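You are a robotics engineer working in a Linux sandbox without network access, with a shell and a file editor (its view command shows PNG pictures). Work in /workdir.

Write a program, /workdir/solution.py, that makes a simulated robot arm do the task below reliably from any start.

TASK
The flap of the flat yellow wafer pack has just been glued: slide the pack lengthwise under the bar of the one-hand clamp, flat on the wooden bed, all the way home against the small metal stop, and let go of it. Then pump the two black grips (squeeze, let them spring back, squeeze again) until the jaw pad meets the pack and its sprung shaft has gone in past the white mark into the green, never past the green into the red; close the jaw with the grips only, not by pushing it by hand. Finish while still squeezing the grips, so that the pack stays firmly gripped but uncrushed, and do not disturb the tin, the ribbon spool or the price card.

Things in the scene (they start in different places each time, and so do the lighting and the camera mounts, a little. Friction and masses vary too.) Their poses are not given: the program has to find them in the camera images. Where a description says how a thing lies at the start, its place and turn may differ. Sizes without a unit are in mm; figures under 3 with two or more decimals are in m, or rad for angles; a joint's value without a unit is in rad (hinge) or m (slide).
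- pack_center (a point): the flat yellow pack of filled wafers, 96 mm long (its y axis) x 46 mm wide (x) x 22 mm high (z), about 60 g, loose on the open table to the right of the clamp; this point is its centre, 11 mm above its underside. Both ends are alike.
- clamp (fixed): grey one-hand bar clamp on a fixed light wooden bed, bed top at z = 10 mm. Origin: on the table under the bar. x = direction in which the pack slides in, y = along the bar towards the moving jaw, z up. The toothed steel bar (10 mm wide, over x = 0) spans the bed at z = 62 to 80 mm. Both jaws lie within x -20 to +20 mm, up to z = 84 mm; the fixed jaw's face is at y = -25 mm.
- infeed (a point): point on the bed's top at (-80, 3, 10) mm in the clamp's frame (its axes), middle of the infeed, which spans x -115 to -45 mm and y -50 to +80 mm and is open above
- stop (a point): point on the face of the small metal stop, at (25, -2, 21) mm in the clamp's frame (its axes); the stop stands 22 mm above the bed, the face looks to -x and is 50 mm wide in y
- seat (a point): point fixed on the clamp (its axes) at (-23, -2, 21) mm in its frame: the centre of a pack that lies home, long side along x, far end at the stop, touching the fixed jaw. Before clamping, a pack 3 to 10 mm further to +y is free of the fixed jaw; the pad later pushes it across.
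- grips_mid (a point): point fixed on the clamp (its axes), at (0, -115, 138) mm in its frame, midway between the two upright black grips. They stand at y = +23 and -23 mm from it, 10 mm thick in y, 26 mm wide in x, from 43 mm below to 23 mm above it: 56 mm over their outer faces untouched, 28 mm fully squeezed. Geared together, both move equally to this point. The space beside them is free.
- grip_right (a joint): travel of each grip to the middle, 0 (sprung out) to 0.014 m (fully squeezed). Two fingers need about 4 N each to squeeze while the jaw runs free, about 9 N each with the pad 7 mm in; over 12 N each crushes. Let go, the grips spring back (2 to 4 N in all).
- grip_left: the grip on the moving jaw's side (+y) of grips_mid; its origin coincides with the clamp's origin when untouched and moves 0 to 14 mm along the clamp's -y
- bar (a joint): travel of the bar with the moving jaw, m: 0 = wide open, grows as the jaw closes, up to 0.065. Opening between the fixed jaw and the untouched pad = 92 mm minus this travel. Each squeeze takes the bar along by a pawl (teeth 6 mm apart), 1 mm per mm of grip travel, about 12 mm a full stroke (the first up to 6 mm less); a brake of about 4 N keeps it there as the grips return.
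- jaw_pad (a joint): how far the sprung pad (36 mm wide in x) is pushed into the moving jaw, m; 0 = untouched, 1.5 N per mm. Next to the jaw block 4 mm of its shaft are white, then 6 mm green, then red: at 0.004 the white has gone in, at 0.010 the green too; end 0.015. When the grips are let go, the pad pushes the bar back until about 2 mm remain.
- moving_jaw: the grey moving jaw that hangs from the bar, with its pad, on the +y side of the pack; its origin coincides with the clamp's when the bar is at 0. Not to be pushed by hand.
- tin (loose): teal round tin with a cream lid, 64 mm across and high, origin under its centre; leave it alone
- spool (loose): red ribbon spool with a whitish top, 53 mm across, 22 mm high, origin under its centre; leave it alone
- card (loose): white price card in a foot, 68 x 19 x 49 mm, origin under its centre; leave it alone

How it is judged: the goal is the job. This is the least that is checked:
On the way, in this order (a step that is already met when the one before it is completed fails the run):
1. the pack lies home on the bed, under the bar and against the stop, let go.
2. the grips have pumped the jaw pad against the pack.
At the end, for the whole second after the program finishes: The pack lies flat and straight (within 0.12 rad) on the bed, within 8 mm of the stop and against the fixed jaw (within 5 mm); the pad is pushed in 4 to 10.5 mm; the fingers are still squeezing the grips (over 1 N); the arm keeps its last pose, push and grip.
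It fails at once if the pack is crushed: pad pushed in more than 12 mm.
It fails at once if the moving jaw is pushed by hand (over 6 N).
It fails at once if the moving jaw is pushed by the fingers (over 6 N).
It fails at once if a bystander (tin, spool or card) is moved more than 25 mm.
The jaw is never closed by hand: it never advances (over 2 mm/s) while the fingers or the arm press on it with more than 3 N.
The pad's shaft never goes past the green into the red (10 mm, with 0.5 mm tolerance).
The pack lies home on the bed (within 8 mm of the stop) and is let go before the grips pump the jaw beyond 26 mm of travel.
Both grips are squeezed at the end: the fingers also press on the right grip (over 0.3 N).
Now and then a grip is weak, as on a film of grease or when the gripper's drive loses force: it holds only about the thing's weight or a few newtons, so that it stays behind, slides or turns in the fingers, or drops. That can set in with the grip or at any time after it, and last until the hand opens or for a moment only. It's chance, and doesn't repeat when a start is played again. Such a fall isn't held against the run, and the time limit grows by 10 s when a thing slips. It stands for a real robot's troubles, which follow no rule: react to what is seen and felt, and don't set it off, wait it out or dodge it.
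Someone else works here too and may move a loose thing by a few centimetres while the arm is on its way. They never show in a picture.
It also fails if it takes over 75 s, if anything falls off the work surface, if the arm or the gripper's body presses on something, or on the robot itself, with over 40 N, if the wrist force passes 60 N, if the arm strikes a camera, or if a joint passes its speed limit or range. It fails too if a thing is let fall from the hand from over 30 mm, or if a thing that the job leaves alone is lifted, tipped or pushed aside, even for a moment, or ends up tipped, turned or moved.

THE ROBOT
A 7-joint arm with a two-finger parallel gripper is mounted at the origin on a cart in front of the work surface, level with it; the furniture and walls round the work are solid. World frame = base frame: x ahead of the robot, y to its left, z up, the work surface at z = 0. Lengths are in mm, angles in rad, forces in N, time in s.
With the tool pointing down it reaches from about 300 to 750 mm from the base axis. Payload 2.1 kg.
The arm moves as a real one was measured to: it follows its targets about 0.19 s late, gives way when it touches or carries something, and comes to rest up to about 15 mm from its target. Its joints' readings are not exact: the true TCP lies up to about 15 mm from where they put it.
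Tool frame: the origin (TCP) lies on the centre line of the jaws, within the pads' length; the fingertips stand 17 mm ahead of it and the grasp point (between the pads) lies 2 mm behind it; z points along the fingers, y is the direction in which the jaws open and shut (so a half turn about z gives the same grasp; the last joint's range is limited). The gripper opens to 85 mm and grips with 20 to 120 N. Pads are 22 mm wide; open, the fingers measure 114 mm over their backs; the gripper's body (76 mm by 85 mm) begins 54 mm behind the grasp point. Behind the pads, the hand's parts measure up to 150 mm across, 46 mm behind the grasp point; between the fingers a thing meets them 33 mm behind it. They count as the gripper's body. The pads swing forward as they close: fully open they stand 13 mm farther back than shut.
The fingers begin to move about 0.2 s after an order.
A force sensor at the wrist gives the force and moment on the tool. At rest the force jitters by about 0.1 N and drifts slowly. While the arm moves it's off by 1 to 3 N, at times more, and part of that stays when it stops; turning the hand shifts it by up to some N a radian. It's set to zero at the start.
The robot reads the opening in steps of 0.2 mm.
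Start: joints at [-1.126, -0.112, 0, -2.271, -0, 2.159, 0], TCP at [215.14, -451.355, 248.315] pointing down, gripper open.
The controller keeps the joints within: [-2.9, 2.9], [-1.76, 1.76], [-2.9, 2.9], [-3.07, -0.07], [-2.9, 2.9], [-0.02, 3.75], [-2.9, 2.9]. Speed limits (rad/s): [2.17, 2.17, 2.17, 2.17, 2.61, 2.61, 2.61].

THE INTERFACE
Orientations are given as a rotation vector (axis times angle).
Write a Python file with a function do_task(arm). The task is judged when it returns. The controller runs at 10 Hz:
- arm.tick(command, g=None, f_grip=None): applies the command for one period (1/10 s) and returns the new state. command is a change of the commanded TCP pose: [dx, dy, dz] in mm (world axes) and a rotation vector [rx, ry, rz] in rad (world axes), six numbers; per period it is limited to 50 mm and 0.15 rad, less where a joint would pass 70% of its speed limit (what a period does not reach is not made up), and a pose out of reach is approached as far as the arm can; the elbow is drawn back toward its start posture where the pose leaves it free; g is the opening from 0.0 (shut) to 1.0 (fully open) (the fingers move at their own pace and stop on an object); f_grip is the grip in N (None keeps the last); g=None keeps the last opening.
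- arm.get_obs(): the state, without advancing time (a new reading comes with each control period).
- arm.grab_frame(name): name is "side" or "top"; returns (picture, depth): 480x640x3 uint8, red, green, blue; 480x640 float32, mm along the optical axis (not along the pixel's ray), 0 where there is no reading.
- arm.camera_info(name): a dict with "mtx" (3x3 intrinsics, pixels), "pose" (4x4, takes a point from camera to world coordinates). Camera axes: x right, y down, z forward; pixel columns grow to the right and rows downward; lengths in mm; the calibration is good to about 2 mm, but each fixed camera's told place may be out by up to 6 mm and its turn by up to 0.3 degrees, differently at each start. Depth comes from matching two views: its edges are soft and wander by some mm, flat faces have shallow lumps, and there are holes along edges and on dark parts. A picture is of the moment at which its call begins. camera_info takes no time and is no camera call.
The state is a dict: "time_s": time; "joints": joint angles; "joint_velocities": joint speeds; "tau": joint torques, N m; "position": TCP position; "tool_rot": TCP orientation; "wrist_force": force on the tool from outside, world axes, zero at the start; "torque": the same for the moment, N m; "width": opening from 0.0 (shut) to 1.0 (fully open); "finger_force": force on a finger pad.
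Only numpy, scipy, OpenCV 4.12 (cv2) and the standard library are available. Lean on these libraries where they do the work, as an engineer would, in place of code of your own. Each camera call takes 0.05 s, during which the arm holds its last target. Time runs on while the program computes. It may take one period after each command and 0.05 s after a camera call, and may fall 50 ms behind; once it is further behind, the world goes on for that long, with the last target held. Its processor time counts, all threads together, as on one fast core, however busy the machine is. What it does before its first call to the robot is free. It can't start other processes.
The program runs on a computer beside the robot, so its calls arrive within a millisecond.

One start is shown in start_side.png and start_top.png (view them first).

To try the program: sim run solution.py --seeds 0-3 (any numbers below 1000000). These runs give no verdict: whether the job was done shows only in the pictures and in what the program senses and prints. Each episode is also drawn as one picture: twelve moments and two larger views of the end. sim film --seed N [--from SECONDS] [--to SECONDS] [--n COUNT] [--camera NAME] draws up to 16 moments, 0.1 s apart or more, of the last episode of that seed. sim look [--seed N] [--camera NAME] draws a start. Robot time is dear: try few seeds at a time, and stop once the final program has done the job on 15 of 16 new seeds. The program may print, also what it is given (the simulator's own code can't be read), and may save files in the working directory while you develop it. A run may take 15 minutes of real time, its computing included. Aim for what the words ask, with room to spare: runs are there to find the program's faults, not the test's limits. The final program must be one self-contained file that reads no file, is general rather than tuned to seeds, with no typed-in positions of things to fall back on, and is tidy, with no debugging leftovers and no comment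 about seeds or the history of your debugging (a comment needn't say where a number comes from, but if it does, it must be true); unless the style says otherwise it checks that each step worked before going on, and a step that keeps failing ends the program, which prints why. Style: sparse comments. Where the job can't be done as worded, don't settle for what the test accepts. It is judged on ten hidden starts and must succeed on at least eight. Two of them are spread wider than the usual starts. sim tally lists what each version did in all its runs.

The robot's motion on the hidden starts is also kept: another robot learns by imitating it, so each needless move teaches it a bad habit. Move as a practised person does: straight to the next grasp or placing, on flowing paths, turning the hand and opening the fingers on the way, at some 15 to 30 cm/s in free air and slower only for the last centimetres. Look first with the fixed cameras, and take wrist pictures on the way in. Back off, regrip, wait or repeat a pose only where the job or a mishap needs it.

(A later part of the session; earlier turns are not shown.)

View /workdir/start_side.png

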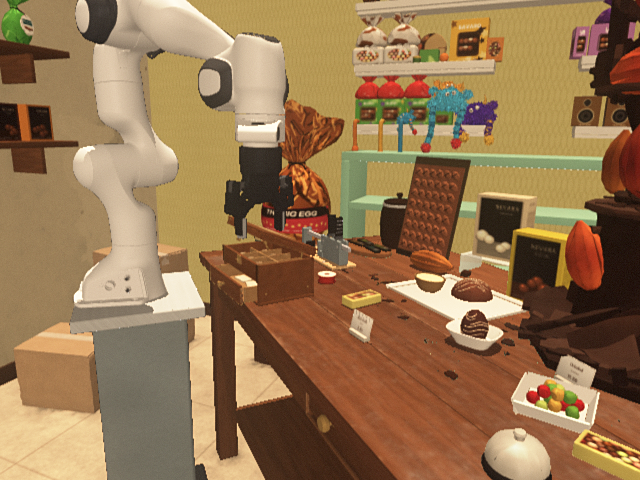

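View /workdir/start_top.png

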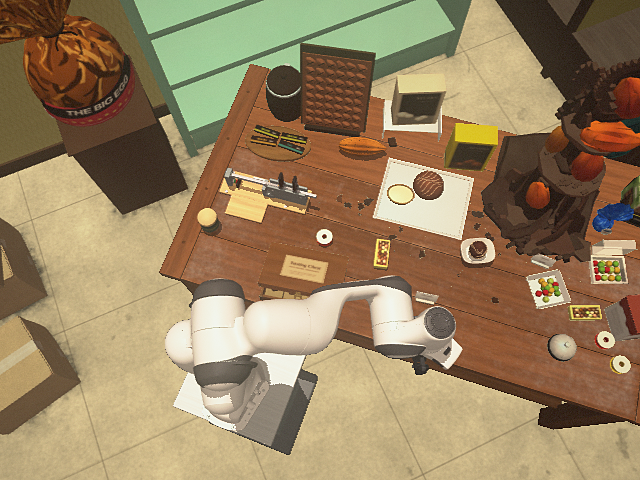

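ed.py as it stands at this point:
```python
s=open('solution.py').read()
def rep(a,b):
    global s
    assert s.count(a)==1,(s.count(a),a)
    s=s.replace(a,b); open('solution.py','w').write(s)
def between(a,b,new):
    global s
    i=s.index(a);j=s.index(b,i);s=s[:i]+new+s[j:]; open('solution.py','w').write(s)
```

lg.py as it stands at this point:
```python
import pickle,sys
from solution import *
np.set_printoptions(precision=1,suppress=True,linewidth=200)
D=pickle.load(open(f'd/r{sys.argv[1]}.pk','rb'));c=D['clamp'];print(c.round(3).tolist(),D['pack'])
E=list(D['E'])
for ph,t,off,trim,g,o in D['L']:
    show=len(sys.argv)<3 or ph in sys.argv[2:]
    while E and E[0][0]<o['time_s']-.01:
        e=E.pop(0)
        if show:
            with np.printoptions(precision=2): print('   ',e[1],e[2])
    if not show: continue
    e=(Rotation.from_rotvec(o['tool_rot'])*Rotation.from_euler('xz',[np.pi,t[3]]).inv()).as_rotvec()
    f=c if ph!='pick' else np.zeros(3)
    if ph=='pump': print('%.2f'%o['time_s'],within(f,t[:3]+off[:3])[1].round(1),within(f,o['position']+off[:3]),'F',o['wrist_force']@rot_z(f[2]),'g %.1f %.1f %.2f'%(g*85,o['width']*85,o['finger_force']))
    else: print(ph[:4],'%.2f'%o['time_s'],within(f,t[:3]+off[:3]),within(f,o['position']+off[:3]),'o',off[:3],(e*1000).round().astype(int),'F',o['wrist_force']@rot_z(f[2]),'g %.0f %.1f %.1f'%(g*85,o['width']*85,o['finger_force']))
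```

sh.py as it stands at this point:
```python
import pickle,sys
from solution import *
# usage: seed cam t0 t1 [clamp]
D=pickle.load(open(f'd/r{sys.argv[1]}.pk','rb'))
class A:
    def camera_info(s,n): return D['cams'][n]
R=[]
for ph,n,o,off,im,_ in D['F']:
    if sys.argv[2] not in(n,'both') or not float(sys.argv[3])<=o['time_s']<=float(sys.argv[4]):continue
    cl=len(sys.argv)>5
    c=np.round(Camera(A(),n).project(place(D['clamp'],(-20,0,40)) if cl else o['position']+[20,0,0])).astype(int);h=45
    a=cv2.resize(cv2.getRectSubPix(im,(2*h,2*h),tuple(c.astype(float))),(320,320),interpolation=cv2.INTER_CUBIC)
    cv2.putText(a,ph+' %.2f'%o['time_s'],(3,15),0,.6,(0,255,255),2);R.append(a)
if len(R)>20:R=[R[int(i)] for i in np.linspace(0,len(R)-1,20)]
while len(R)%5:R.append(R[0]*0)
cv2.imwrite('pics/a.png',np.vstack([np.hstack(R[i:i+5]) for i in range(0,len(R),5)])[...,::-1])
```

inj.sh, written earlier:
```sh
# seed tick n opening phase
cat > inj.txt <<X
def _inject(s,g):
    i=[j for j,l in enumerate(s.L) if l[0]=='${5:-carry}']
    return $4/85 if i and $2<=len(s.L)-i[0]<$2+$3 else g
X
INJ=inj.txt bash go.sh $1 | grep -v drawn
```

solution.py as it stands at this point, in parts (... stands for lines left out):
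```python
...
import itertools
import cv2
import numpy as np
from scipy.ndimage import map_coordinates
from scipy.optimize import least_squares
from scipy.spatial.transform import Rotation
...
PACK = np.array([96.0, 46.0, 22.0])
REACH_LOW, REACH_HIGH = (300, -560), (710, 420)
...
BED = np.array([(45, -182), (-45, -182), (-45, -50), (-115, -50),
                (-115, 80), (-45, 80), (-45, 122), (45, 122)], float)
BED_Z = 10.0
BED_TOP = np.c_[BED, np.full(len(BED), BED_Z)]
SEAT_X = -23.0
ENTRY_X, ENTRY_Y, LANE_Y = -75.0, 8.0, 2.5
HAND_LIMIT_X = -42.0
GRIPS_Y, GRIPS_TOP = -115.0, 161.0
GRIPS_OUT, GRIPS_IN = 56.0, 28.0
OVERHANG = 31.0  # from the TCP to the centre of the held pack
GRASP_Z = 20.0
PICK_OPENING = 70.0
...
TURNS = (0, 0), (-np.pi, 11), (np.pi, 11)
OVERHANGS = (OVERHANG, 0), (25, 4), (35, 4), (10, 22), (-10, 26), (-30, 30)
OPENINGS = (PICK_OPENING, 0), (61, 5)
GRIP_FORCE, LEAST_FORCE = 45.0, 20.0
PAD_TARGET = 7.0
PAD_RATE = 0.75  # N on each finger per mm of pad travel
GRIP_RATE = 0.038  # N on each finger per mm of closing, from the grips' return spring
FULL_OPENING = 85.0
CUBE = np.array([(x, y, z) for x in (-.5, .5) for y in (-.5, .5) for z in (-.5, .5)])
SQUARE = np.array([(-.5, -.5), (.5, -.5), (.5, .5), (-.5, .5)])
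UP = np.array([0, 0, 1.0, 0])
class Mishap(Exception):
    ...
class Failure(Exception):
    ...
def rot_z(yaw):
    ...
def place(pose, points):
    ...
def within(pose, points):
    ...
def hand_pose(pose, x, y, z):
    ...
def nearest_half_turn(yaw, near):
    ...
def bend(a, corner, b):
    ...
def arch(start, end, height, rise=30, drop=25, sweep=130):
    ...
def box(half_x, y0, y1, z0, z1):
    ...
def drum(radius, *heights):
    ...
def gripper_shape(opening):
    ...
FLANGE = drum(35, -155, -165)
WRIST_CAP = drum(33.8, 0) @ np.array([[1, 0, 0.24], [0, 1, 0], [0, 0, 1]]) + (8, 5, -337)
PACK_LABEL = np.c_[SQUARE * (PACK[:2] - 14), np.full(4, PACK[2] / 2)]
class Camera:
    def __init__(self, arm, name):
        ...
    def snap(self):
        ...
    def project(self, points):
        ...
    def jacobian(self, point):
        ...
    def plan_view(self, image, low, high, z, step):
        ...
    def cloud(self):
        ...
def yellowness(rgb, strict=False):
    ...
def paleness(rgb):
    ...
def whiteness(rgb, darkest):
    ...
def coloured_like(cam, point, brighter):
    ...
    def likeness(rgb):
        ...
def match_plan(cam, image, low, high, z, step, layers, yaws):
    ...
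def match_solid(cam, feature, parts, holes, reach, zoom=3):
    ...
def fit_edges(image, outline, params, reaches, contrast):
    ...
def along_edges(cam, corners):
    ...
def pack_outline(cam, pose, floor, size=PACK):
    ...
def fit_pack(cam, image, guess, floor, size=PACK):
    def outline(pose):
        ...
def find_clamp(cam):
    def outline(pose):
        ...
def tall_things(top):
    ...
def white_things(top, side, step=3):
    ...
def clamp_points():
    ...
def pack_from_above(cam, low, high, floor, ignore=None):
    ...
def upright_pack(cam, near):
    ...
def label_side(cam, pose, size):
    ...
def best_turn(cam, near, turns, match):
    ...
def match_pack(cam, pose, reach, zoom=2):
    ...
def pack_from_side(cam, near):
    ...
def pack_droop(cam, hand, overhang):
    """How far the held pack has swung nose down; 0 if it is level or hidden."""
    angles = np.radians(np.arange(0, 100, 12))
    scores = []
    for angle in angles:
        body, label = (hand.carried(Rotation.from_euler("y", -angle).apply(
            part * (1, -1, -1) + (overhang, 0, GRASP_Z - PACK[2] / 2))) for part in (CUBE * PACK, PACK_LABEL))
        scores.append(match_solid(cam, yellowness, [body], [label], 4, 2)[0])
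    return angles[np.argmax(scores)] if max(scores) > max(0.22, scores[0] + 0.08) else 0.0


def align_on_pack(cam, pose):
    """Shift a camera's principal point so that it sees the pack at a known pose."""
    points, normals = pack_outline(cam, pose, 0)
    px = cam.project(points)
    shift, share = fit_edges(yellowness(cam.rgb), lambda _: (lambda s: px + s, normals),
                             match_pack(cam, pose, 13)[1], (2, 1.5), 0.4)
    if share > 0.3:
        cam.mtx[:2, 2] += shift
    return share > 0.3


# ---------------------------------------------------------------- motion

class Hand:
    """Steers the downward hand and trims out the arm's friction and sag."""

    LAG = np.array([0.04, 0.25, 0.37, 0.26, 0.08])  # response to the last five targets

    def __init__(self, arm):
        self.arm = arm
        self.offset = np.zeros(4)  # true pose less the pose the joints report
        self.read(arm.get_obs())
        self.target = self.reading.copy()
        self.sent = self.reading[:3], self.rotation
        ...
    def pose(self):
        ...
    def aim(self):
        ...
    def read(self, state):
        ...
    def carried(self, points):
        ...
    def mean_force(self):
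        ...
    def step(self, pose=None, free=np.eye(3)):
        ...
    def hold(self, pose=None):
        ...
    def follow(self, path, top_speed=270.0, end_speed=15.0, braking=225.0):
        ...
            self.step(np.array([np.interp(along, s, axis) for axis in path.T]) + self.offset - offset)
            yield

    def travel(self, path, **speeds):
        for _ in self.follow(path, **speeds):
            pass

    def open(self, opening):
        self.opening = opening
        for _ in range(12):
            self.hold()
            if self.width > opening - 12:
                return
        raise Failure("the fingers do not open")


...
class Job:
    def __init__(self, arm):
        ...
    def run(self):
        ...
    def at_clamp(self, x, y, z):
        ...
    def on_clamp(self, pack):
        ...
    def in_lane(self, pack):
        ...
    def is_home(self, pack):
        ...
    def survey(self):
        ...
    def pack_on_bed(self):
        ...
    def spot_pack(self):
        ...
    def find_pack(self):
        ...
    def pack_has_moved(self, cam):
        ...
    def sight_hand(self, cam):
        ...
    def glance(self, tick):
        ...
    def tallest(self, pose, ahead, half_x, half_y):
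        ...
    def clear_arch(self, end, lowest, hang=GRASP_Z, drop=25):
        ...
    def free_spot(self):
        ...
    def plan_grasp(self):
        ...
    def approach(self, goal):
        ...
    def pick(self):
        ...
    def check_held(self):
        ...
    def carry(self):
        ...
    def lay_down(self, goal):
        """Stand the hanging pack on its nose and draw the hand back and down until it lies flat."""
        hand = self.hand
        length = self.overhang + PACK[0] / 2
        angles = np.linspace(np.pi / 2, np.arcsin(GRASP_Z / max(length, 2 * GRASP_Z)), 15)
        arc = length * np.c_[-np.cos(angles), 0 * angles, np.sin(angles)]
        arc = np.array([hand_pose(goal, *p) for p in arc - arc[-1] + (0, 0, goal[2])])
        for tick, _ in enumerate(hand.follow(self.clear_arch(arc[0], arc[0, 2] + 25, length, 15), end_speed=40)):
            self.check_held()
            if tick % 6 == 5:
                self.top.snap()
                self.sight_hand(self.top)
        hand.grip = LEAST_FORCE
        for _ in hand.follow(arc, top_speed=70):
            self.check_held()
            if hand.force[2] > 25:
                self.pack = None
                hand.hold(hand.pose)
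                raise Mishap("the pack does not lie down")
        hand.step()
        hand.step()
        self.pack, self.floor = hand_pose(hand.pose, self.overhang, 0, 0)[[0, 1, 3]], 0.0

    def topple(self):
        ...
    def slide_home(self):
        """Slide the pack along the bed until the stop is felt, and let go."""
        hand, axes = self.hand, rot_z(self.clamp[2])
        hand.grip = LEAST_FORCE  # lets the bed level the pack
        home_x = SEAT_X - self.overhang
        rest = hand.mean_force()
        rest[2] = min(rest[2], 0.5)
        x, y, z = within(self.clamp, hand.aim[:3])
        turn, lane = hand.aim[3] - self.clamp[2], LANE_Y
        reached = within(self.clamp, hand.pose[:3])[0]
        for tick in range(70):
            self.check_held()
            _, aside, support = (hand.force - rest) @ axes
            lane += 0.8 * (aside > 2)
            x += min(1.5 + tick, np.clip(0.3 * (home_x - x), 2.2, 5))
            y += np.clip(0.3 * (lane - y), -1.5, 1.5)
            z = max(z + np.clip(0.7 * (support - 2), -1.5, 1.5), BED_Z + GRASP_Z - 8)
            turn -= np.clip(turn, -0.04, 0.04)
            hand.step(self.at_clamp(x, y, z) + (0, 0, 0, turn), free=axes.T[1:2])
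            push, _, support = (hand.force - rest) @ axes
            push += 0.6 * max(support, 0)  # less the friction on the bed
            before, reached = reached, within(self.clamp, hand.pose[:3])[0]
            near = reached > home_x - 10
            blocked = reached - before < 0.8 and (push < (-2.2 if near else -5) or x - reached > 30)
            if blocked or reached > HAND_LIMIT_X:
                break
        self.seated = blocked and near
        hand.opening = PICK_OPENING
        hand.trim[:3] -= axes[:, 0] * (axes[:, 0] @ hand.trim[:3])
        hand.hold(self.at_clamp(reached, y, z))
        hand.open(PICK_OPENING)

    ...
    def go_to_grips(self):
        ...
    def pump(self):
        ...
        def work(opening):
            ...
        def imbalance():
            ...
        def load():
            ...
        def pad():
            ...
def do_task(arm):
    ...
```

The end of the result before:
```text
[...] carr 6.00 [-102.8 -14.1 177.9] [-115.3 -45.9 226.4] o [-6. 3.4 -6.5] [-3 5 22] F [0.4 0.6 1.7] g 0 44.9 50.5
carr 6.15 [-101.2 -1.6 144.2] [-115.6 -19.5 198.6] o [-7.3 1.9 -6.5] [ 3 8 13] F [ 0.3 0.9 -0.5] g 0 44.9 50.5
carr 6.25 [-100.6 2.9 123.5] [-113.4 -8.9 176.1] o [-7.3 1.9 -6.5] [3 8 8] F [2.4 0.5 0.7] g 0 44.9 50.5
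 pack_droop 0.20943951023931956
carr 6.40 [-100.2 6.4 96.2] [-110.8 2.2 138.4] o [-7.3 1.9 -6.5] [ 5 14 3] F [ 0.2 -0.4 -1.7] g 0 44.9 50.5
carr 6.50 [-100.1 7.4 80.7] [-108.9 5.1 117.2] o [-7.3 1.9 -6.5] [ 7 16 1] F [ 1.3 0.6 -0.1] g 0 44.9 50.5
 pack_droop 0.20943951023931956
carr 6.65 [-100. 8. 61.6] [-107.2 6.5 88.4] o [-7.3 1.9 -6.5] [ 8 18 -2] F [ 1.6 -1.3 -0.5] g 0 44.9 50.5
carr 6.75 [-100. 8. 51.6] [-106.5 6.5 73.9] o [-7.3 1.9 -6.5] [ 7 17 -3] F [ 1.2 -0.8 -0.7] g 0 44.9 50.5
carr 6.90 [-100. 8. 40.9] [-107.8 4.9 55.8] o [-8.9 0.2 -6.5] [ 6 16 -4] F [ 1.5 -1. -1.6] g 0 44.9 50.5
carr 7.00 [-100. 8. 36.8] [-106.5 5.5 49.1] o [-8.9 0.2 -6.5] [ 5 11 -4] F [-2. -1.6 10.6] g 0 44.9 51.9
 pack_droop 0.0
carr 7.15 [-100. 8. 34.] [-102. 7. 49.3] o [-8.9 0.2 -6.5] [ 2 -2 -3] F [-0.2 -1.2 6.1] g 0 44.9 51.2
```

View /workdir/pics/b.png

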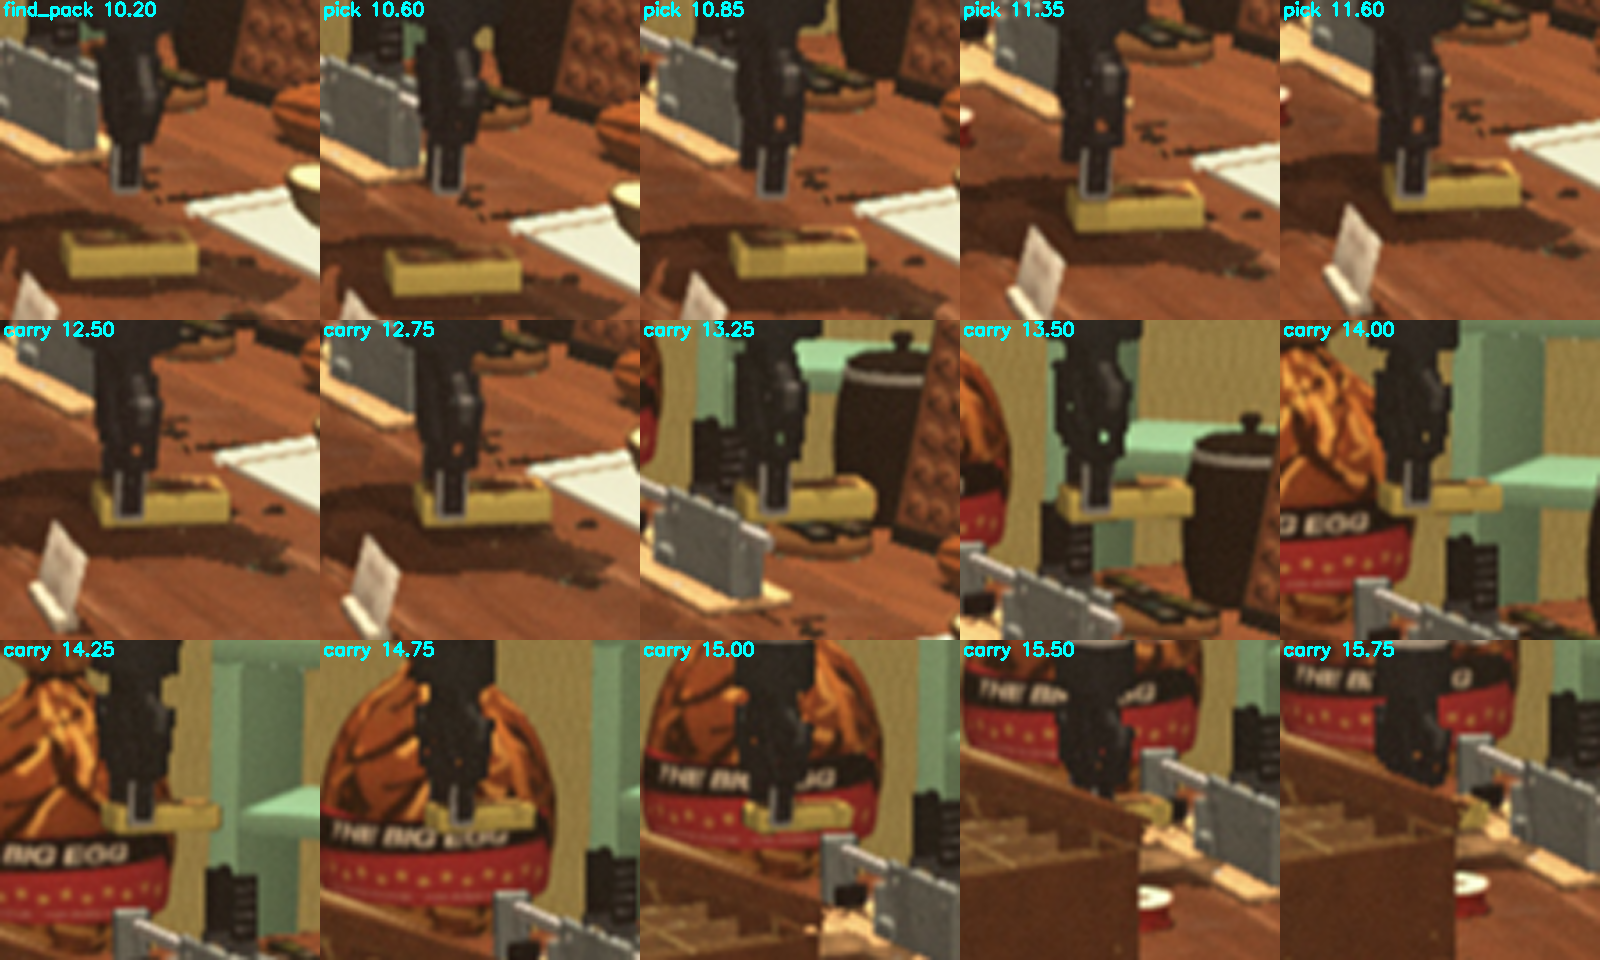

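```bash
cd /workdir; python3 - <<'E'
from ed import *
rep("    def open(self, opening):",'''    def ease_grip(self):
        """Hold just lightly enough for the held thing to turn between the pads."""
        if self.opening == 0 and self.squeeze > LEAST_FORCE:
            self.opening = self.width + (self.squeeze - 9) / self.STIFFNESS

    def open(self, opening):''')
rep("  # response to the last five targets\n","  # response to the last five targets\n    STIFFNESS = 37.0  # N of grip per mm of opening\n")
rep("        hand.grip = LEAST_FORCE\n        for _ in hand.follow(arc","        hand.ease_grip()\n        for _ in hand.follow(arc")
rep("        hand.grip = LEAST_FORCE  # lets the bed level the pack\n","")
rep("            lane += 0.8 * (aside > 2)\n","""            lane += 0.8 * (aside > 2)
            raised = np.clip(hand.pose[2] - BED_Z - GRASP_Z - 4, 0, 4)  # the pack touches nose first
            if raised > 1 and support > 1.5:
                hand.ease_grip()
""")
rep("(support - 2), -1.5, 1.5), BED_Z + GRASP_Z - 8)","(support - 2 - raised), -1.5, 1.5), BED_Z + GRASP_Z - 8)")
E
bash inj.sh 22 5 1 46.48;  python3 lg.py 22 slide_home | tr -s ' '; bash inj.sh 22 5 2 46.465;  python3 lg.py 22 lay_down run | tr -s ' '; python3 sh.py 22 side 4.5 13
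```

View /workdir/pics/a.png

```text
seed 22: ran (23.25 s, 0.05 s of it while the program computed)
  peaks (forces smoothed over 0.04 s; joint_speed as a share of its limit): {'wrist_N': 9.44, 'joint_speed': 0.31}
  printed:
    At 4.8 s: the pack slipped out of the fingers
    Clamped after 21.8 s, with the pad about 6.3 mm in.
[622.004, 146.946, 0.068] [ 533.4 -229.5 0.2]
slid 12.00 [-104.5 6.5 32.5] [-110.2 7.2 36.7] o [-9.6 0.2 -5.9] [ 2 9 -2] F [ 1.3 -0.8 -0.7] g 0 45.3 47.7
slid 12.10 [-102. 5.3 31. ] [-107.9 7.2 35.2] o [-9.6 0.2 -5.9] [ 1 6 -2] F [ 1.2 -0.6 -0.6] g 0 45.3 47.7
slid 12.20 [-98.5 4.5 29.5] [-105.2 6.5 34.2] o [-9.6 0.2 -5.9] [ 0 3 -3] F [ 1.5 -0.6 -0.4] g 0 45.3 47.7
slid 12.30 [-94. 3.9 28. ] [-102.2 5.4 33.3] o [-9.6 0.2 -5.9] [-2 1 -5] F [ 1.6 -1.2 -0.5] g 0 45.3 47.7
slid 12.40 [-89. 3.5 26.7] [-98.7 4.4 32.3] o [-9.6 0.2 -5.9] [-3 -2 -7] F [ 1. -0.9 -0.3] g 0 45.3 47.7
slid 12.50 [-84. 3.2 25.5] [-94.2 3.8 31.2] o [-9.6 0.2 -5.9] [-4 -5 -9] F [ 0.9 -0.7 -0.2] g 0 45.3 47.7
slid 12.60 [-79. 3. 24.3] [-88.9 3.5 30.2] o [-9.6 0.2 -5.9] [ -4 -9 -11] F [ 1. -0.9 1. ] g 0 45.3 47.8
slid 12.70 [-74. 2.8 24. ] [-82.8 3.5 30. ] o [-9.6 0.2 -5.9] [ -3 -15 -12] F [ 0.6 -0.8 1.8] g 0 45.3 47.9
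slid 12.80 [-69. 2.7 24.3] [-76.6 3.6 30.1] o [-9.6 0.2 -5.9] [ -3 -21 -9] F [ 1. -1. 2.1] g 0 45.3 47.9
slid 12.90 [-64.5 2.7 24.8] [-70.5 3.6 30.2] o [-9.6 0.2 -5.9] [ -2 -27 -6] F [ 0.2 -0.6 2.8] g 0 45.3 48.0
slid 13.00 [-61.3 2.6 25.7] [-65.4 3.2 30.3] o [-9.6 0.2 -5.9] [ -3 -27 -3] F [ 0.7 -0.5 2. ] g 0 45.3 48.0
slid 13.10 [-59.1 2.6 26.1] [-61.1 2.8 30.3] o [-9.6 0.2 -5.9] [ -3 -24 -1] F [ 0.8 -0.7 1.2] g 0 45.3 47.9
slid 13.20 [-56.9 2.6 25.9] [-57.7 2.3 30.3] o [-9.6 0.2 -5.9] [ -3 -20 1] F [ 1. -0.6 1.3] g 0 45.3 47.8
slid 13.30 [-54.7 2.5 25.8] [-55.5 2.1 30.4] o [-9.6 0.2 -5.9] [ -3 -13 1] F [-1.6 -1. 4.3] g 0 45.3 47.9
slid 13.40 [-52.5 2.5 27.3] [-55.4 2.1 30.5] o [-9.6 0.2 -5.9] [-3 -4 0] F [-2.6 -0.7 3.7] g 0 45.3 47.8
slid 13.50 [-50.3 2.5 28.8] [-55.3 2.2 30.9] o [-9.6 0.2 -5.9] [-4 3 -1] F [-3. -0.8 2.7] g 0 45.3 47.6
slid 13.60 [-55.3 2.5 28.8] [-55.2 2.3 31.4] o [-9.6 0.2 -5.9] [-5 9 -2] F [-2.9 -1.1 2.3] g 70 45.3 47.6
slid 13.70 [-55.3 2.5 28.8] [-55.4 2.4 31.3] o [-9.6 0.2 -5.9] [-4 10 -3] F [-0.6 -1.4 3. ] g 70 45.3 47.7
slid 13.80 [-55.3 2.5 28.8] [-55.6 2.4 30.9] o [-9.6 0.2 -5.9] [-5 11 -1] F [ 1.3 -0.4 -0.1] g 70 58.4 0.0
seed 22: ran (26.31 s, 0.06 s of it while the program computed)
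  peaks (forces smoothed over 0.04 s; joint_speed as a share of its limit): {'wrist_N': 28.81, 'joint_speed': 0.31}
  printed:
    At 11.4 s: the pack swung down in the fingers
    Clamped after 24.9 s, with the pad about 6.3 mm in.
[622.004, 146.946, 0.068] [ 528.9 -134.8 0.1]
lay_ 6.90 [-101.6 6.4 68.6] [-101.1 6.5 92.3] o [-8.8 0.3 -6.5] [-4 -8 -5] F [-4.5 -1.5 27.3] g 0 45.3 52.8
lay_ 7.00 [-101.6 6.3 89.6] [-100.6 6.8 92.6] o [-8.8 0.3 -6.5] [-6 -9 -4] F [-1.8 -0.9 18.9] g 0 45.3 51.9
lay_ 7.10 [-101.5 5.6 115.8] [-100.1 6.9 93. ] o [-8.8 0.3 -6.5] [ -7 -11 -4] F [-0.5 -0.4 9.8] g 0 45.3 50.7
lay_ 7.20 [-101.2 3.4 142.7] [-99.7 6.7 93.7] o [-8.8 0.3 -6.5] [ -5 -11 -7] F [ 1.5 -0.6 -1. ] g 0 45.3 49.6
lay_ 7.30 [-100.6 -0.4 169.4] [-99. 5.1 98.5] o [-8.8 0.3 -6.5] [ -3 -8 -10] F [ 1.4 -0.8 -2. ] g 0 45.3 49.6
lay_ 7.40 [-99.8 -6.2 195.8] [-96.9 1.6 114.2] o [-8.8 0.3 -6.5] [ -3 -3 -12] F [ 2.3 -0.6 -2.3] g 0 45.3 49.6
lay_ 7.55 [-97.8 -20.1 233.7] [-92.4 -5.8 153.6] o [-8.8 0.3 -6.5] [ -6 -8 -14] F [0.6 0.3 0.6] g 0 45.3 49.6
lay_ 7.65 [-95.8 -34.2 256.5] [-91.8 -12.6 182.2] o [-8.8 0.3 -6.5] [-10 -9 -13] F [ 1.3 1. -2.2] g 0 45.3 49.6
lay_ 7.75 [-93.1 -52.9 275.7] [-91. -23.6 213.6] o [-8.8 0.3 -6.5] [-13 -10 -12] F [1.5 1.2 0.6] g 0 45.3 49.6
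lay_ 7.85 [-89.8 -75.9 289.4] [-90.3 -38.5 243. ] o [-8.8 0.3 -6.5] [-15 -14 -11] F [1.7 0. 1. ] g 0 45.3 49.6
lay_ 7.95 [ -86.2 -101.5 296.5] [-89.7 -57.5 266.5] o [-8.8 0.3 -6.5] [-17 -17 -10] F [1.1 0.9 2.2] g 0 45.3 49.6
lay_ 8.05 [ -82.4 -128.2 298. ] [-88.4 -80.9 282. ] o [-8.8 0.3 -6.5] [-17 -19 -10] F [0.9 0.9 2.6] g 0 45.3 49.6
lay_ 8.20 [ -76.6 -168.2 296.7] [ -83.7 -117.4 291. ] o [-6.6 2.1 -6.5] [-16 -18 -12] F [ 0.8 -0.7 1.2] g 0 45.3 49.6
lay_ 8.30 [ -72.9 -194.1 290.1] [ -83.2 -142. 291.6] o [-6.6 2.1 -6.5] [-16 -16 -10] F [ 2.3 -0.4 0.6] g 0 45.3 49.6
lay_ 8.40 [ -69.6 -217.4 277.2] [ -82.1 -170.5 289.4] o [-6.6 2.1 -6.5] [-15 -13 -9] F [ 1.6 -0.8 -0.1] g 0 45.3 49.6
lay_ 8.50 [ -66.9 -236.6 258.4] [ -81.8 -197.8 282.8] o [-6.6 2.1 -6.5] [-13 -3 -10] F [ 1.3 -1.3 0.5] g 0 45.3 49.6
lay_ 8.60 [ -64.8 -251.1 235.8] [ -81.3 -220.4 270.8] o [-6.6 2.1 -6.5] [ -9 9 -10] F [ 1. -0.9 0.8] g 0 45.3 49.6
lay_ 8.70 [ -63.3 -261.2 211.6] [ -78.5 -237.6 252.9] o [-6.6 2.1 -6.5] [-6 14 -9] F [ 1.2 -1.3 0.9] g 0 45.3 49.6
lay_ 8.85 [ -62. -270.2 177.4] [ -72.2 -252.7 220.1] o [-6.1 3.2 -6.5] [-3 21 -6] F [ 2.2 -1.5 0.8] g 0 45.3 49.6
lay_ 8.95 [ -61.6 -273.5 156.9] [ -67.9 -258.7 198.5] o [-6.1 3.2 -6.5] [-2 21 -3] F [ 3.9 -1.4 -0.2] g 0 45.3 49.6
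lay_ 9.05 [ -61.3 -275.6 138.4] [ -64.7 -263.5 174.9] o [-6.1 3.2 -6.5] [-1 21 -2] F [ 1.5 -0.8 -1.1] g 0 45.3 49.6
lay_ 9.15 [ -61.1 -276.8 122.2] [ -63.1 -267.1 152.3] o [-6.1 3.2 -6.5] [ 0 21 0] F [ 2.3 0. -0.5] g 0 45.3 49.6
lay_ 9.25 [ -61. -277.4 108.1] [ -62.1 -269.7 133.1] o [-6.1 3.2 -6.5] [ 1 22 0] F [ 2.4 0.8 -1. ] g 0 45.3 49.6
lay_ 9.35 [ -61. -277.6 96.4] [ -61.4 -271.6 117.8] o [-6.1 3.2 -6.5] [ 1 20 1] F [ 1.7 -1.6 -1.3] g 0 45.3 49.6
lay_ 9.50 [ -61. -277.8 82.9] [ -62. -273.1 101.6] o [-7.3 3.6 -6.5] [ 1 17 1] F [ 2.9 -0.5 -0.4] g 0 45.3 49.6
lay_ 9.60 [ -61. -277.8 76.7] [ -61.2 -274.2 94.5] o [-7.3 3.6 -6.5] [ 1 13 1] F [ 1.7 -0.8 -0.2] g 0 45.3 49.6
lay_ 9.70 [ -61. -277.8 73. ] [ -60.6 -275.4 87.8] o [-7.3 3.6 -6.5] [ 1 10 1] F [ 1.8 -0.5 -0.1] g 0 45.3 49.6
lay_ 9.80 [ -66.4 -277.8 72.8] [ -59. -276.4 84.2] o [-7.3 3.6 -6.5] [0 3 0] F [ 1. -0.7 3.2] g 46 45.3 49.8
lay_ 9.90 [ -73.3 -277.8 71.9] [ -58.7 -276.8 84.1] o [-7.3 3.6 -6.5] [1 0 0] F [0.9 1.5 8.7] g 46 45.3 50.5
lay_ 10.00 [ -80.1 -277.8 70.4] [ -60.8 -277.5 81.3] o [-7.3 3.6 -6.5] [ 0 -3 0] F [ 3.2 -1.3 1.2] g 46 46.3 0.1
lay_ 10.10 [ -86.8 -277.8 68.3] [ -67.9 -278.8 73.7] o [-7.3 3.6 -6.5] [1 0 0] F [ 3.3 -0.1 0.6] g 46 46.3 0.1
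lay_ 10.20 [ -93.2 -277.8 65.5] [ -76.3 -280.2 65.3] o [-7.3 3.6 -6.5] [1 3 0] F [ 2.7 0. -0.3] g 46 46.3 0.1
lay_ 10.30 [ -99.4 -277.8 62.1] [ -84.1 -281. 58.9] o [-7.3 3.6 -6.5] [2 5 0] F [0.2 0.5 8. ] g 46 46.5 0.0
lay_ 10.40 [-105.1 -277.8 58.1] [ -90.5 -280.8 57.9] o [-7.3 3.6 -6.5] [2 4 0] F [ 1.5 -0.2 1.4] g 46 46.5 0.0
lay_ 10.50 [-110.5 -277.8 53.6] [ -97. -280.4 56.6] o [-7.3 3.6 -6.5] [1 1 0] F [ 2.3 -0.5 1.6] g 46 46.5 0.6
lay_ 10.60 [-115.4 -277.8 48.6] [-103. -280.1 54.8] o [-7.3 3.6 -6.5] [ 0 -1 0] F [ 1.5 -1.6 1.5] g 46 46.5 1.1
lay_ 10.70 [-119.8 -277.8 43.2] [-109.1 -279.7 52.4] o [-7.3 3.6 -6.5] [ 0 -3 -1] F [ 2. -1.2 1.4] g 46 46.5 1.6
lay_ 10.80 [-123.6 -277.8 37.4] [-114.7 -279.3 49.5] o [-7.3 3.6 -6.5] [-1 -4 -1] F [ 1. -1.7 3.5] g 46 46.5 2.2
lay_ 10.90 [-126.9 -277.8 31.2] [-119.8 -278.9 46.2] o [-7.3 3.6 -6.5] [-1 -4 -2] F [-0.3 -1.4 4.1] g 46 46.5 2.5
lay_ 11.00 [-129.4 -277.8 25.4] [-125. -278.2 42. ] o [-7.3 3.6 -6.5] [-1 -3 -1] F [ 1. -1.4 1.6] g 46 46.5 1.3
lay_ 11.10 [-130.6 -277.8 21.6] [-130.3 -276.9 37.3] o [-7.3 3.6 -6.5] [-1 -2 -1] F [ 1.3 -0.5 1.4] g 46 46.5 1.6
lay_ 11.20 [-131.2 -277.8 20. ] [-134.2 -275.8 32.9] o [-7.3 3.6 -6.5] [-1 -1 0] F [ 1.4 -0.2 0.9] g 46 46.5 0.9
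lay_ 11.30 [-131.2 -277.8 20. ] [-136.4 -275.1 28.7] o [-7.3 3.6 -6.5] [0 1 0] F [ 1.1 -0.8 0. ] g 46 46.5 0.3
lay_ 11.40 [-131.2 -277.8 20. ] [-137.1 -274.7 24.9] o [-7.3 3.6 -6.5] [0 3 1] F [ 1.5 -0.9 0.4] g 46 46.3 0.2
run 11.50 [-131.2 -277.8 20. ] [-137.4 -274.5 22. ] o [-7.3 3.6 -6.5] [0 3 1] F [ 1.6 -0.6 -0.5] g 70 46.3 0.2
run 11.60 [-131.2 -277.8 20. ] [-137.4 -274.5 20.1] o [-7.3 3.6 -6.5] [0 3 1] F [ 1.4 -0.4 -0.4] g 70 46.3 0.2
run 11.70 [-131.2 -277.8 20. ] [-136.8 -274.7 19.3] o [-7.3 3.6 -6.5] [0 3 1] F [ 1.7 -1. 0.1] g 70 59.4 0.0
```

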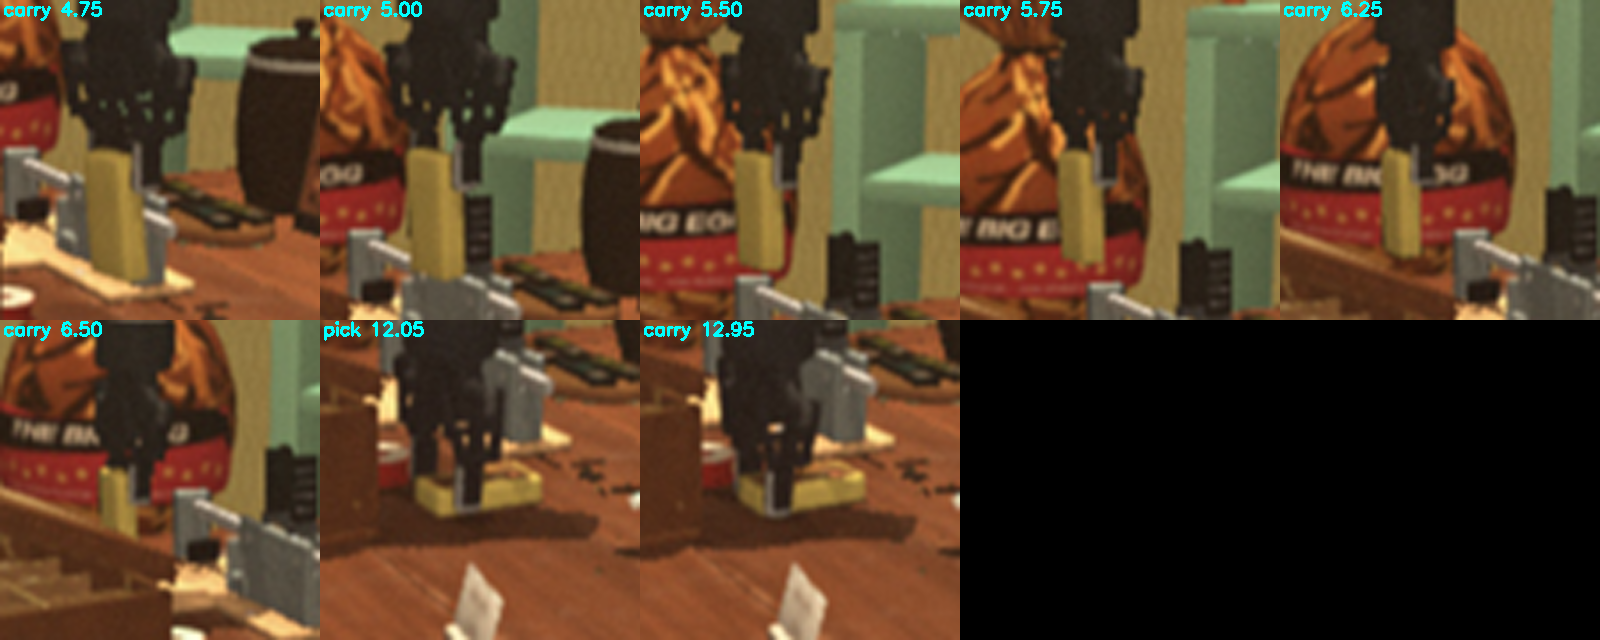

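```bash
cd /workdir; cp d/r22.pk d/r822.pk; python3 - <<'E'
from ed import *
between("        body, label = (hand.carried(Rot","    return angles[",'''        swing = Rotation.from_euler("y", -angle)
        body, label = (hand.carried(swing.apply(part * (1, -1, -1) + (overhang, 0, 2)) + (0, 0, 8))
                       for part in (CUBE * PACK, PACK_LABEL))
        label_shows = (label.mean(0) - body.mean(0)) @ (cam.pose[:3, 3] - label.mean(0)) > 0
        scores.append(match_solid(cam, yellowness, [body], [label] if label_shows else [], 6, 2)[0])
''')
rep("(self.squeeze - 9) / self.STIFFNESS","(self.squeeze - 15) / self.STIFFNESS")
E
cat > dp.py <<'E'
import pickle,sys
from solution import *
for s in sys.argv[1:]:
    D=pickle.load(open(f'd/r{s}.pk','rb'))
    class A:
        def camera_info(s,n): return D['cams'][n]
        def get_obs(s): return D['F'][0][2]
    cam=Camera(A(),'side');cam.mtx=D['smtx'];h=Hand(A());V=[]
    for ph,n,o,off,im,_ in D['F']:
        if ph=='carry' and n=='side': cam.rgb=im;h.read(o);h.offset=off;V.append(round(np.degrees(pack_droop(cam,h,31 if s!='822' else 25))))
    print(s,V)
E
python3 dp.py 822 0 2 3 4 5 7 10 11 12 13 14 15 16 17 23; sed -n '/^class Job/,$p' solution.py
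```

```text
822 [0, 0, 72, 96, 96, 96, 96, 0, 0, 0, 0, 0, 0, 0, 0]
0 [0, 0, 0, 0, 0, 0, 0, 0, 0, 0]
2 [0, 0, 0, 0, 0, 0, 0, 0, 0, 0]
3 [0, 0, 0, 0, 0, 0, 0, 0, 0, 0]
4 [0, 0, 0, 0, 0, 0, 0, 0, 0, 0]
5 [0, 0, 0, 0, 0, 0, 0, 0, 0, 0, 0, 0]
7 [0, 0, 0, 0, 0, 0, 0, 0, 0, 0]
10 [0, 0, 0, 0, 0, 0, 0, 0, 0]
11 [0, 0, 0, 0, 0, 0, 0, 0, 0, 0]
12 [0, 0, 0, 0, 0, 0, 0, 0, 0, 0, 0, 0]
13 [0, 0, 0, 0, 0, 0, 0, 0, 0, 0, 0, 0, 0, 0]
14 [0, 0, 0, 0, 0, 0, 0, 0]
15 [0, 0, 0, 0, 0, 0, 0, 0, 0, 0]
16 [0, 0, 0, 0, 0, 0, 0, 0, 0]
17 [0, 0, 0, 0, 0, 0, 0, 0, 0, 0]
23 [0, 0, 0, 0, 0, 0, 0, 0, 0, 0, 0, 0, 0]
class Job:
    def __init__(self, arm):
        self.hand = Hand(arm)
        self.top, self.side = Camera(arm, "top"), Camera(arm, "side")
        self.start = self.hand.aim
        self.clamp = self.pack = self.first_place = self.obstacles = None
        self.upright = None  # the pack's size as it stands, if it has fallen on a side or an end
        self.floor = 0.0
        self.overhang = OVERHANG
        self.side_aligned = self.seated = self.wary = False
        self.sightings = {}

    def run(self):
        self.survey()
        for _ in range(7):
            try:
                if self.pack is None:
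                    self.find_pack()
                if self.upright is not None:
                    self.topple()
                    continue
                if not self.seated:
                    self.pick()
                    if not self.in_lane(self.pack):
                        self.carry()
                    self.slide_home()
                self.go_to_grips()
                return self.pump()
            except Mishap as mishap:
                print(f"At {self.hand.time:.1f} s: {mishap}")
                self.wary = True
                self.hand.open(PICK_OPENING)
        raise Failure("the pack could not be brought home")

    def at_clamp(self, x, y, z):
        return hand_pose(self.clamp, x, y, z)

    def on_clamp(self, pack):
        x, y, _ = within(self.clamp, (*pack[:2], 0))
        return x, y, nearest_half_turn(pack[2] - self.clamp[2], 0)

    def in_lane(self, pack):
        x, y, yaw = self.on_clamp(pack)
        return -100 < x < 0 and -8 < y < 30 and abs(yaw) < 0.3

    def is_home(self, pack):
        x, y, yaw = self.on_clamp(pack)
        return -3.5 < x - SEAT_X < 10 and -8 < y < 17 and abs(yaw) < 0.15

    # ------------------------------------------------------------ looking

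    def survey(self):
        self.top.snap()
        self.side.snap()
        self.clamp, share = find_clamp(self.top)
        if share < 0.5:
            raise Failure("the clamp is not in sight")
        self.spot_pack()
        self.obstacles = np.vstack([tall_things(self.top), white_things(self.top, self.side),
                                    place(self.clamp, clamp_points())])

    def pack_on_bed(self):
        centre = place(self.clamp, (-60, 10, 0))[:2]
        return pack_from_above(self.top, centre - 55, centre + 55, BED_Z)

    def spot_pack(self):
        pose, share = pack_from_above(self.top, REACH_LOW, REACH_HIGH, 0, ignore=place(self.clamp, BED_TOP))
        if 0 < share < 0.75 and self.first_place is not None:
            upright_share, upright_pose, size = upright_pack(self.top, pose)
            if upright_share > max(0.65, share + 0.1):
                self.pack, self.floor, self.upright = upright_pose, 0.0, size
                return True
        if share > 0.6 or (share > 0.2 and match_pack(self.side, pose, 10)[0] > 0.26):
            self.pack, self.floor = pose, 0.0
            self.side_aligned = self.side_aligned or align_on_pack(self.side, pose)
            return True
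        if self.first_place is not None:
            pose, share = self.pack_on_bed()
            if share > 0.55:
                self.pack, self.floor, self.seated = pose, BED_Z, self.is_home(pose)
                return True
        return False

    def find_pack(self):
        """Draw the arm out of the top camera's way until it sees the pack."""
        self.seated = False
        for lookout in (self.at_clamp(-70, 60, 200), self.start):
            for i, _ in enumerate(self.hand.follow(arch(self.hand.aim, lookout, 215, rise=110, drop=0))):
                if i % 3 == 2:
                    self.top.snap()
                    self.side.snap()
                    if self.spot_pack():
                        return
        raise Failure("the pack is not in sight")

    def pack_has_moved(self, cam):
        if self.floor:
            return False
        if cam is self.top:
            pose, share = pack_from_above(cam, self.pack[:2] - 90, self.pack[:2] + 90, 0)
            trusted = share > 0.6
        else:
            pose, share = pack_from_side(cam, self.pack)
            trusted = share > 0.3 and match_pack(cam, pose, 1)[0] > match_pack(cam, self.pack, 1)[0] + 0.04
        pose[2] = nearest_half_turn(pose[2], self.pack[2])
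        moved = trusted and np.linalg.norm((pose - self.pack) * (1, 1, 40)) > 5
        if moved:
            self.pack = pose
        return moved

    def sight_hand(self, cam):
        """Correct the hand's offset from a picture taken at its last reading."""
        hand = self.hand
        if cam is self.top:
            parts, holes = [hand.carried(WRIST_CAP @ rot_z(hand.joints[6]))], []
        else:
            parts, holes = [hand.carried(part) for part in gripper_shape(hand.width)], [hand.carried(FLANGE)]
        centre = parts[-1].mean(0)
        feature = coloured_like(cam, centre - (0, 0, 8), 50 if cam is self.top else 70)
        score, shift = match_solid(cam, feature, parts, holes, 14)
        if score < 0.36:
            return
        jacobian = cam.jacobian(centre)
        self.sightings[cam.name] = jacobian, shift + jacobian @ hand.offset[:3]
        inertia = np.diag([0.02, 0.02, 0.02 if "side" in self.sightings else 1.0])
        rows, values = zip(*self.sightings.values(), (inertia, inertia @ hand.offset[:3]))
        hand.offset[:3] = np.linalg.lstsq(np.vstack(rows), np.concatenate(values), rcond=None)[0]

    def glance(self, tick):
        """On every second tick take a picture, mostly with the side camera."""
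        if tick % 2:
            return None
        cam = self.side if tick % 6 and self.side_aligned else self.top
        cam.snap()
        return cam

    # ------------------------------------------------------------ planning

    def tallest(self, pose, ahead, half_x, half_y):
        x, y, z = within(pose, self.obstacles).T
        return z[(np.abs(x - ahead) < half_x) & (np.abs(y) < half_y)].max(initial=0)

    def clear_arch(self, end, lowest, hang=GRASP_Z, drop=25):
        """The lowest arch on which the hand, and what hangs from it, clears everything seen."""
        start = self.hand.aim
        needed = [max(self.tallest(pose, self.overhang, 68, 55) + hang + 25, self.tallest(pose, 0, 55, 95) - 20)
                  for pose in np.linspace(start, end, 24)]
        length = np.linalg.norm((end - start)[:2])
        for height in np.arange(lowest, 300, 10):
            path = arch(start, end, height, drop=drop)
            dense = np.linspace(path[:-1], path[1:], 12).reshape(-1, 4)
            gone = np.linalg.norm(dense[:, :2] - start[:2], axis=1)
            clear = dense[:, 2] > np.interp(gone, np.linspace(0, length, len(needed)), needed)
            if np.all(clear | (gone < 45) | (gone > length - 45)):
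                break
        return path

    def free_spot(self):
        """A hand pose, near where the pack first lay, with room to lay it down."""
        steps = np.linspace(-90, 90, 5)
        spots = [np.array([*self.first_place + (x - 60, y), GRASP_Z, self.hand.aim[3]]) for x in steps[1:-1] for y in steps]
        return min(spots, key=lambda spot: (self.tallest(spot, 40, 85, 80), np.linalg.norm(spot - self.hand.aim)))

    def plan_grasp(self):
        """Across the pack's near end, unless another hold keeps the fingers clearer of its neighbours."""
        self.pack[2] = nearest_half_turn(self.pack[2], self.clamp[2] / 2)
        around = self.obstacles[np.linalg.norm(self.obstacles[:, :2] - self.pack[:2], axis=1) < 130]
        half_x = np.interp(around[:, 2], (45, 60, 110, 130), (11, 19, 19, 38))
        bulge = np.interp(around[:, 2], (35, 55, 75), (14, 26, 38))
        bearing = np.arctan2(self.pack[1], self.pack[0])
        options = []
        for (turn, a), (overhang, b), (opening, c) in itertools.product(TURNS, OVERHANGS, OPENINGS):
            pose = hand_pose(self.pack + (0, 0, turn), -overhang, 0, self.floor + GRASP_Z)
            x, y, _ = np.abs(within(pose, around)).T
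            room = np.maximum(x - half_x, y - opening / 2 - bulge).min(initial=10)
            if abs(pose[3] - bearing) < 2.65:
                options.append((a + b + c - 3 * room, pose, overhang, opening))
        choice = options[0] if self.in_lane(self.pack) else min(options, key=lambda option: option[0])
        _, pose, self.overhang, self.hand.opening = choice
        return pose

    # ------------------------------------------------------------ the pack

    def approach(self, goal):
        """Bring the open fingers round the pack. False if it was moved meanwhile."""
        hand = self.hand
        _, aside, _ = within(goal, hand.aim[:3])
        if abs(aside) < 7 and np.linalg.norm((goal - hand.aim) * (1, 1, 2, 250)) < 45:
            path = np.array([hand.aim, goal])
        else:
            path = self.clear_arch(goal, np.clip(hand.aim[2], goal[2] + 65, 135), drop=50)
        rest = hand.mean_force()
        for tick, _ in enumerate(hand.follow(path, braking=90 if self.wary else 225)):
            if hand.force[2] - rest[2] > 9:
                self.pack = None
                hand.travel(np.array([hand.aim, hand.pose + 25 * UP]))
                raise Mishap("the fingers met something on the way down")
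            cam = self.glance(tick)
            if cam is self.top or (cam and not self.floor):
                self.sight_hand(cam)
                if self.pack_has_moved(cam):
                    return False
        return True

    def pick(self):
        hand = self.hand
        hand.grip = GRIP_FORCE
        if self.first_place is None:
            self.first_place = self.pack[:2]
        if not any(self.approach(self.plan_grasp()) for _ in range(6)):
            raise Failure("the pack does not stay in one place")
        self.sightings.clear()
        hand.opening = 0.0
        hand.step()
        hand.step()
        for _ in range(6):
            hand.hold()
            if hand.squeeze > GRIP_FORCE / 2:
                break
        if abs(hand.width - PACK[1]) > 4:
            self.pack = None
            raise Mishap("the fingers missed the pack")
        if hand.squeeze < GRIP_FORCE / 4:
            raise Mishap("the grip is too weak")

    def check_held(self):
        if self.hand.width < PACK[1] - 6:
            self.pack = None
            raise Mishap("the pack slipped out of the fingers")

    def carry(self):
        hand = self.hand
        entry = self.at_clamp(ENTRY_X - self.overhang, ENTRY_Y, BED_Z + GRASP_Z + 4)
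        for tick, _ in enumerate(hand.follow(self.clear_arch(entry, 100), end_speed=25)):
            self.check_held()
            cam = self.glance(tick)
            if cam is self.top:
                self.sight_hand(cam)
            if hand.force[2] > 15 or (cam is self.side and pack_droop(cam, hand, self.overhang) > 0.3):
                self.lay_down(self.free_spot())
                raise Mishap("the pack swung down in the fingers")

    def lay_down(self, goal):
        """Stand the hanging pack on its nose and draw the hand back and down until it lies flat."""
        hand = self.hand
        length = self.overhang + PACK[0] / 2
        angles = np.linspace(np.pi / 2, np.arcsin(GRASP_Z / max(length, 2 * GRASP_Z)), 15)
        arc = length * np.c_[-np.cos(angles), 0 * angles, np.sin(angles)]
        arc = np.array([hand_pose(goal, *p) for p in arc - arc[-1] + (0, 0, goal[2])])
        for tick, _ in enumerate(hand.follow(self.clear_arch(arc[0], arc[0, 2] + 25, length, 15), end_speed=40)):
            self.check_held()
            if tick % 6 == 5:
                self.top.snap()
                self.sight_hand(self.top)
        hand.ease_grip()
        for _ in hand.follow(arc, top_speed=70):
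            self.check_held()
            if hand.force[2] > 25:
                self.pack = None
                hand.hold(hand.pose)
                raise Mishap("the pack does not lie down")
        hand.step()
        hand.step()
        self.pack, self.floor = hand_pose(hand.pose, self.overhang, 0, 0)[[0, 1, 3]], 0.0

    def topple(self):
        """Tip an upright pack over with a rising push on its label."""
        hand = self.hand
        self.pack[2] = nearest_half_turn(self.pack[2], 0)
        side = label_side(self.side, self.pack, self.upright)
        start, end = hand_pose(self.pack, 0, 36 * side, 45), hand_pose(self.pack, 0, -14 * side, 64)
        hand.opening = 0.0
        hand.travel(self.clear_arch(start, 140, drop=60), braking=150)
        hand.travel(np.array([start, end]), top_speed=45)
        hand.step()
        self.pack = self.upright = None

    def slide_home(self):
        """Slide the pack along the bed until the stop is felt, and let go."""
        hand, axes = self.hand, rot_z(self.clamp[2])
        home_x = SEAT_X - self.overhang
        rest = hand.mean_force()
        rest[2] = min(rest[2], 0.5)
        x, y, z = within(self.clamp, hand.aim[:3])
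        turn, lane = hand.aim[3] - self.clamp[2], LANE_Y
        reached = within(self.clamp, hand.pose[:3])[0]
        for tick in range(70):
            self.check_held()
            _, aside, support = (hand.force - rest) @ axes
            lane += 0.8 * (aside > 2)
            raised = np.clip(hand.pose[2] - BED_Z - GRASP_Z - 4, 0, 4)  # the pack touches nose first
            if raised > 1 and support > 1.5:
                hand.ease_grip()
            x += min(1.5 + tick, np.clip(0.3 * (home_x - x), 2.2, 5))
            y += np.clip(0.3 * (lane - y), -1.5, 1.5)
            z = max(z + np.clip(0.7 * (support - 2 - raised), -1.5, 1.5), BED_Z + GRASP_Z - 8)
            turn -= np.clip(turn, -0.04, 0.04)
            hand.step(self.at_clamp(x, y, z) + (0, 0, 0, turn), free=axes.T[1:2])
            push, _, support = (hand.force - rest) @ axes
            push += 0.6 * max(support, 0)  # less the friction on the bed
            before, reached = reached, within(self.clamp, hand.pose[:3])[0]
            near = reached > home_x - 10
            blocked = reached - before < 0.8 and (push < (-2.2 if near else -5) or x - reached > 30)
            if blocked or reached > HAND_LIMIT_X:
                break
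        self.seated = blocked and near
        hand.opening = PICK_OPENING
        hand.trim[:3] -= axes[:, 0] * (axes[:, 0] @ hand.trim[:3])
        hand.hold(self.at_clamp(reached, y, z))
        hand.open(PICK_OPENING)

    # ------------------------------------------------------------ the clamp

    def go_to_grips(self):
        """Rise off the pack, check on the way that it lies home, and straddle the grips."""
        hand = self.hand
        goal = self.at_clamp(0, GRIPS_Y, GRIPS_TOP - 14)
        backed_off = hand_pose(hand.aim, -10, 0, hand.aim[2] + 40)
        path = np.vstack([hand.aim, arch(backed_off, goal, GRIPS_TOP + 50, rise=90, drop=35)])
        views = []
        for tick, _ in enumerate(hand.follow(path)):
            _, y, z = within(self.clamp, hand.pose[:3])
            if z > 100:
                hand.opening = FULL_OPENING
            if z > 120 and y > -40:
                self.top.snap()
                views.append(self.pack_on_bed())
            elif views:
                pose, share = max(views, key=lambda view: view[1])
                views = []
                if not (self.is_home(pose) if share > 0.55 else self.seated):
                    self.pack = None
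                    raise Mishap("the pack is not home")
            elif z > 120 and tick % 3 == 0:
                self.top.snap()
                self.sight_hand(self.top)
            if y < -80 and hand.force[2] > 12:
                hand.travel(np.array([hand.aim, hand.pose + 25 * UP]))
                raise Mishap("the fingers landed on the grips")

    def pump(self):
        """Squeeze until the fingers feel the pad's spring at the middle of the green."""
        hand = self.hand
        across = rot_z(self.clamp[2])[:, 1]
        hand.opening, hand.grip = GRIPS_OUT + 12, LEAST_FORCE
        hand.step()
        hand.step()
        rest = hand.mean_force()
        idle, kept = None, 0.0

        def work(opening):
            """One period, giving way sideways so that both fingers share the load."""
            hand.opening = opening
            hand.hold(hand.aim + np.r_[across, 0] * np.clip(0.6 * imbalance(), -1.5, 1.5))

        def imbalance():
            return (hand.force - rest) @ across

        def load():
            return hand.squeeze - GRIP_RATE * (GRIPS_OUT - hand.width)

        def pad():
            return 0.0 if idle is None else max(load() - idle, 0) / PAD_RATE

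        for _ in range(12):
            limit, loads, still = GRIPS_IN + 1, [], 0
            for _ in range(40):
                if pad() > 1 or hand.width - limit < 0.4:
                    limit = hand.width - 2 * (PAD_TARGET - pad()) if still > 2 else max(
                        limit, hand.width - 2 * (PAD_TARGET - pad()))
                # The fingers answer two periods late: never order more than the pad could take.
                safe = min(hand.width, GRIPS_OUT) - 2 * (PAD_TARGET - kept)
                work(min(hand.opening, max(hand.opening - 4, limit, safe, GRIPS_IN + 1)))
                loads.append(load())
                still = still + 1 if hand.width - hand.opening < 0.5 else 0
                if still and hand.width < GRIPS_IN + 1.6 and pad() < PAD_TARGET - 1.2:
                    break
                if still > 2 and pad() > PAD_TARGET + 3:
                    raise Failure("the jaw has met something hard")
                if still > 2 and pad() > PAD_TARGET - 1.2 and abs(imbalance()) < hand.squeeze / 2:
                    print(f"Clamped after {hand.time:.1f} s, with the pad about {pad():.1f} mm in.")
                    return
            kept = min(max(kept, pad()), 3.0)
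            if idle is None and hand.width < GRIPS_IN + 1.6:
                idle = np.clip(np.median(loads[-3:]), 2.2, 4.0)
            for _ in range(12):
                work(GRIPS_OUT + 5)
                if hand.width > GRIPS_OUT - 2:
                    break
        raise Failure("pumping does not press the pad into the green")


def do_task(arm):
    try:
        Job(arm).run()
    except Failure as failure:
        print(f"Stopped: {failure}")
```

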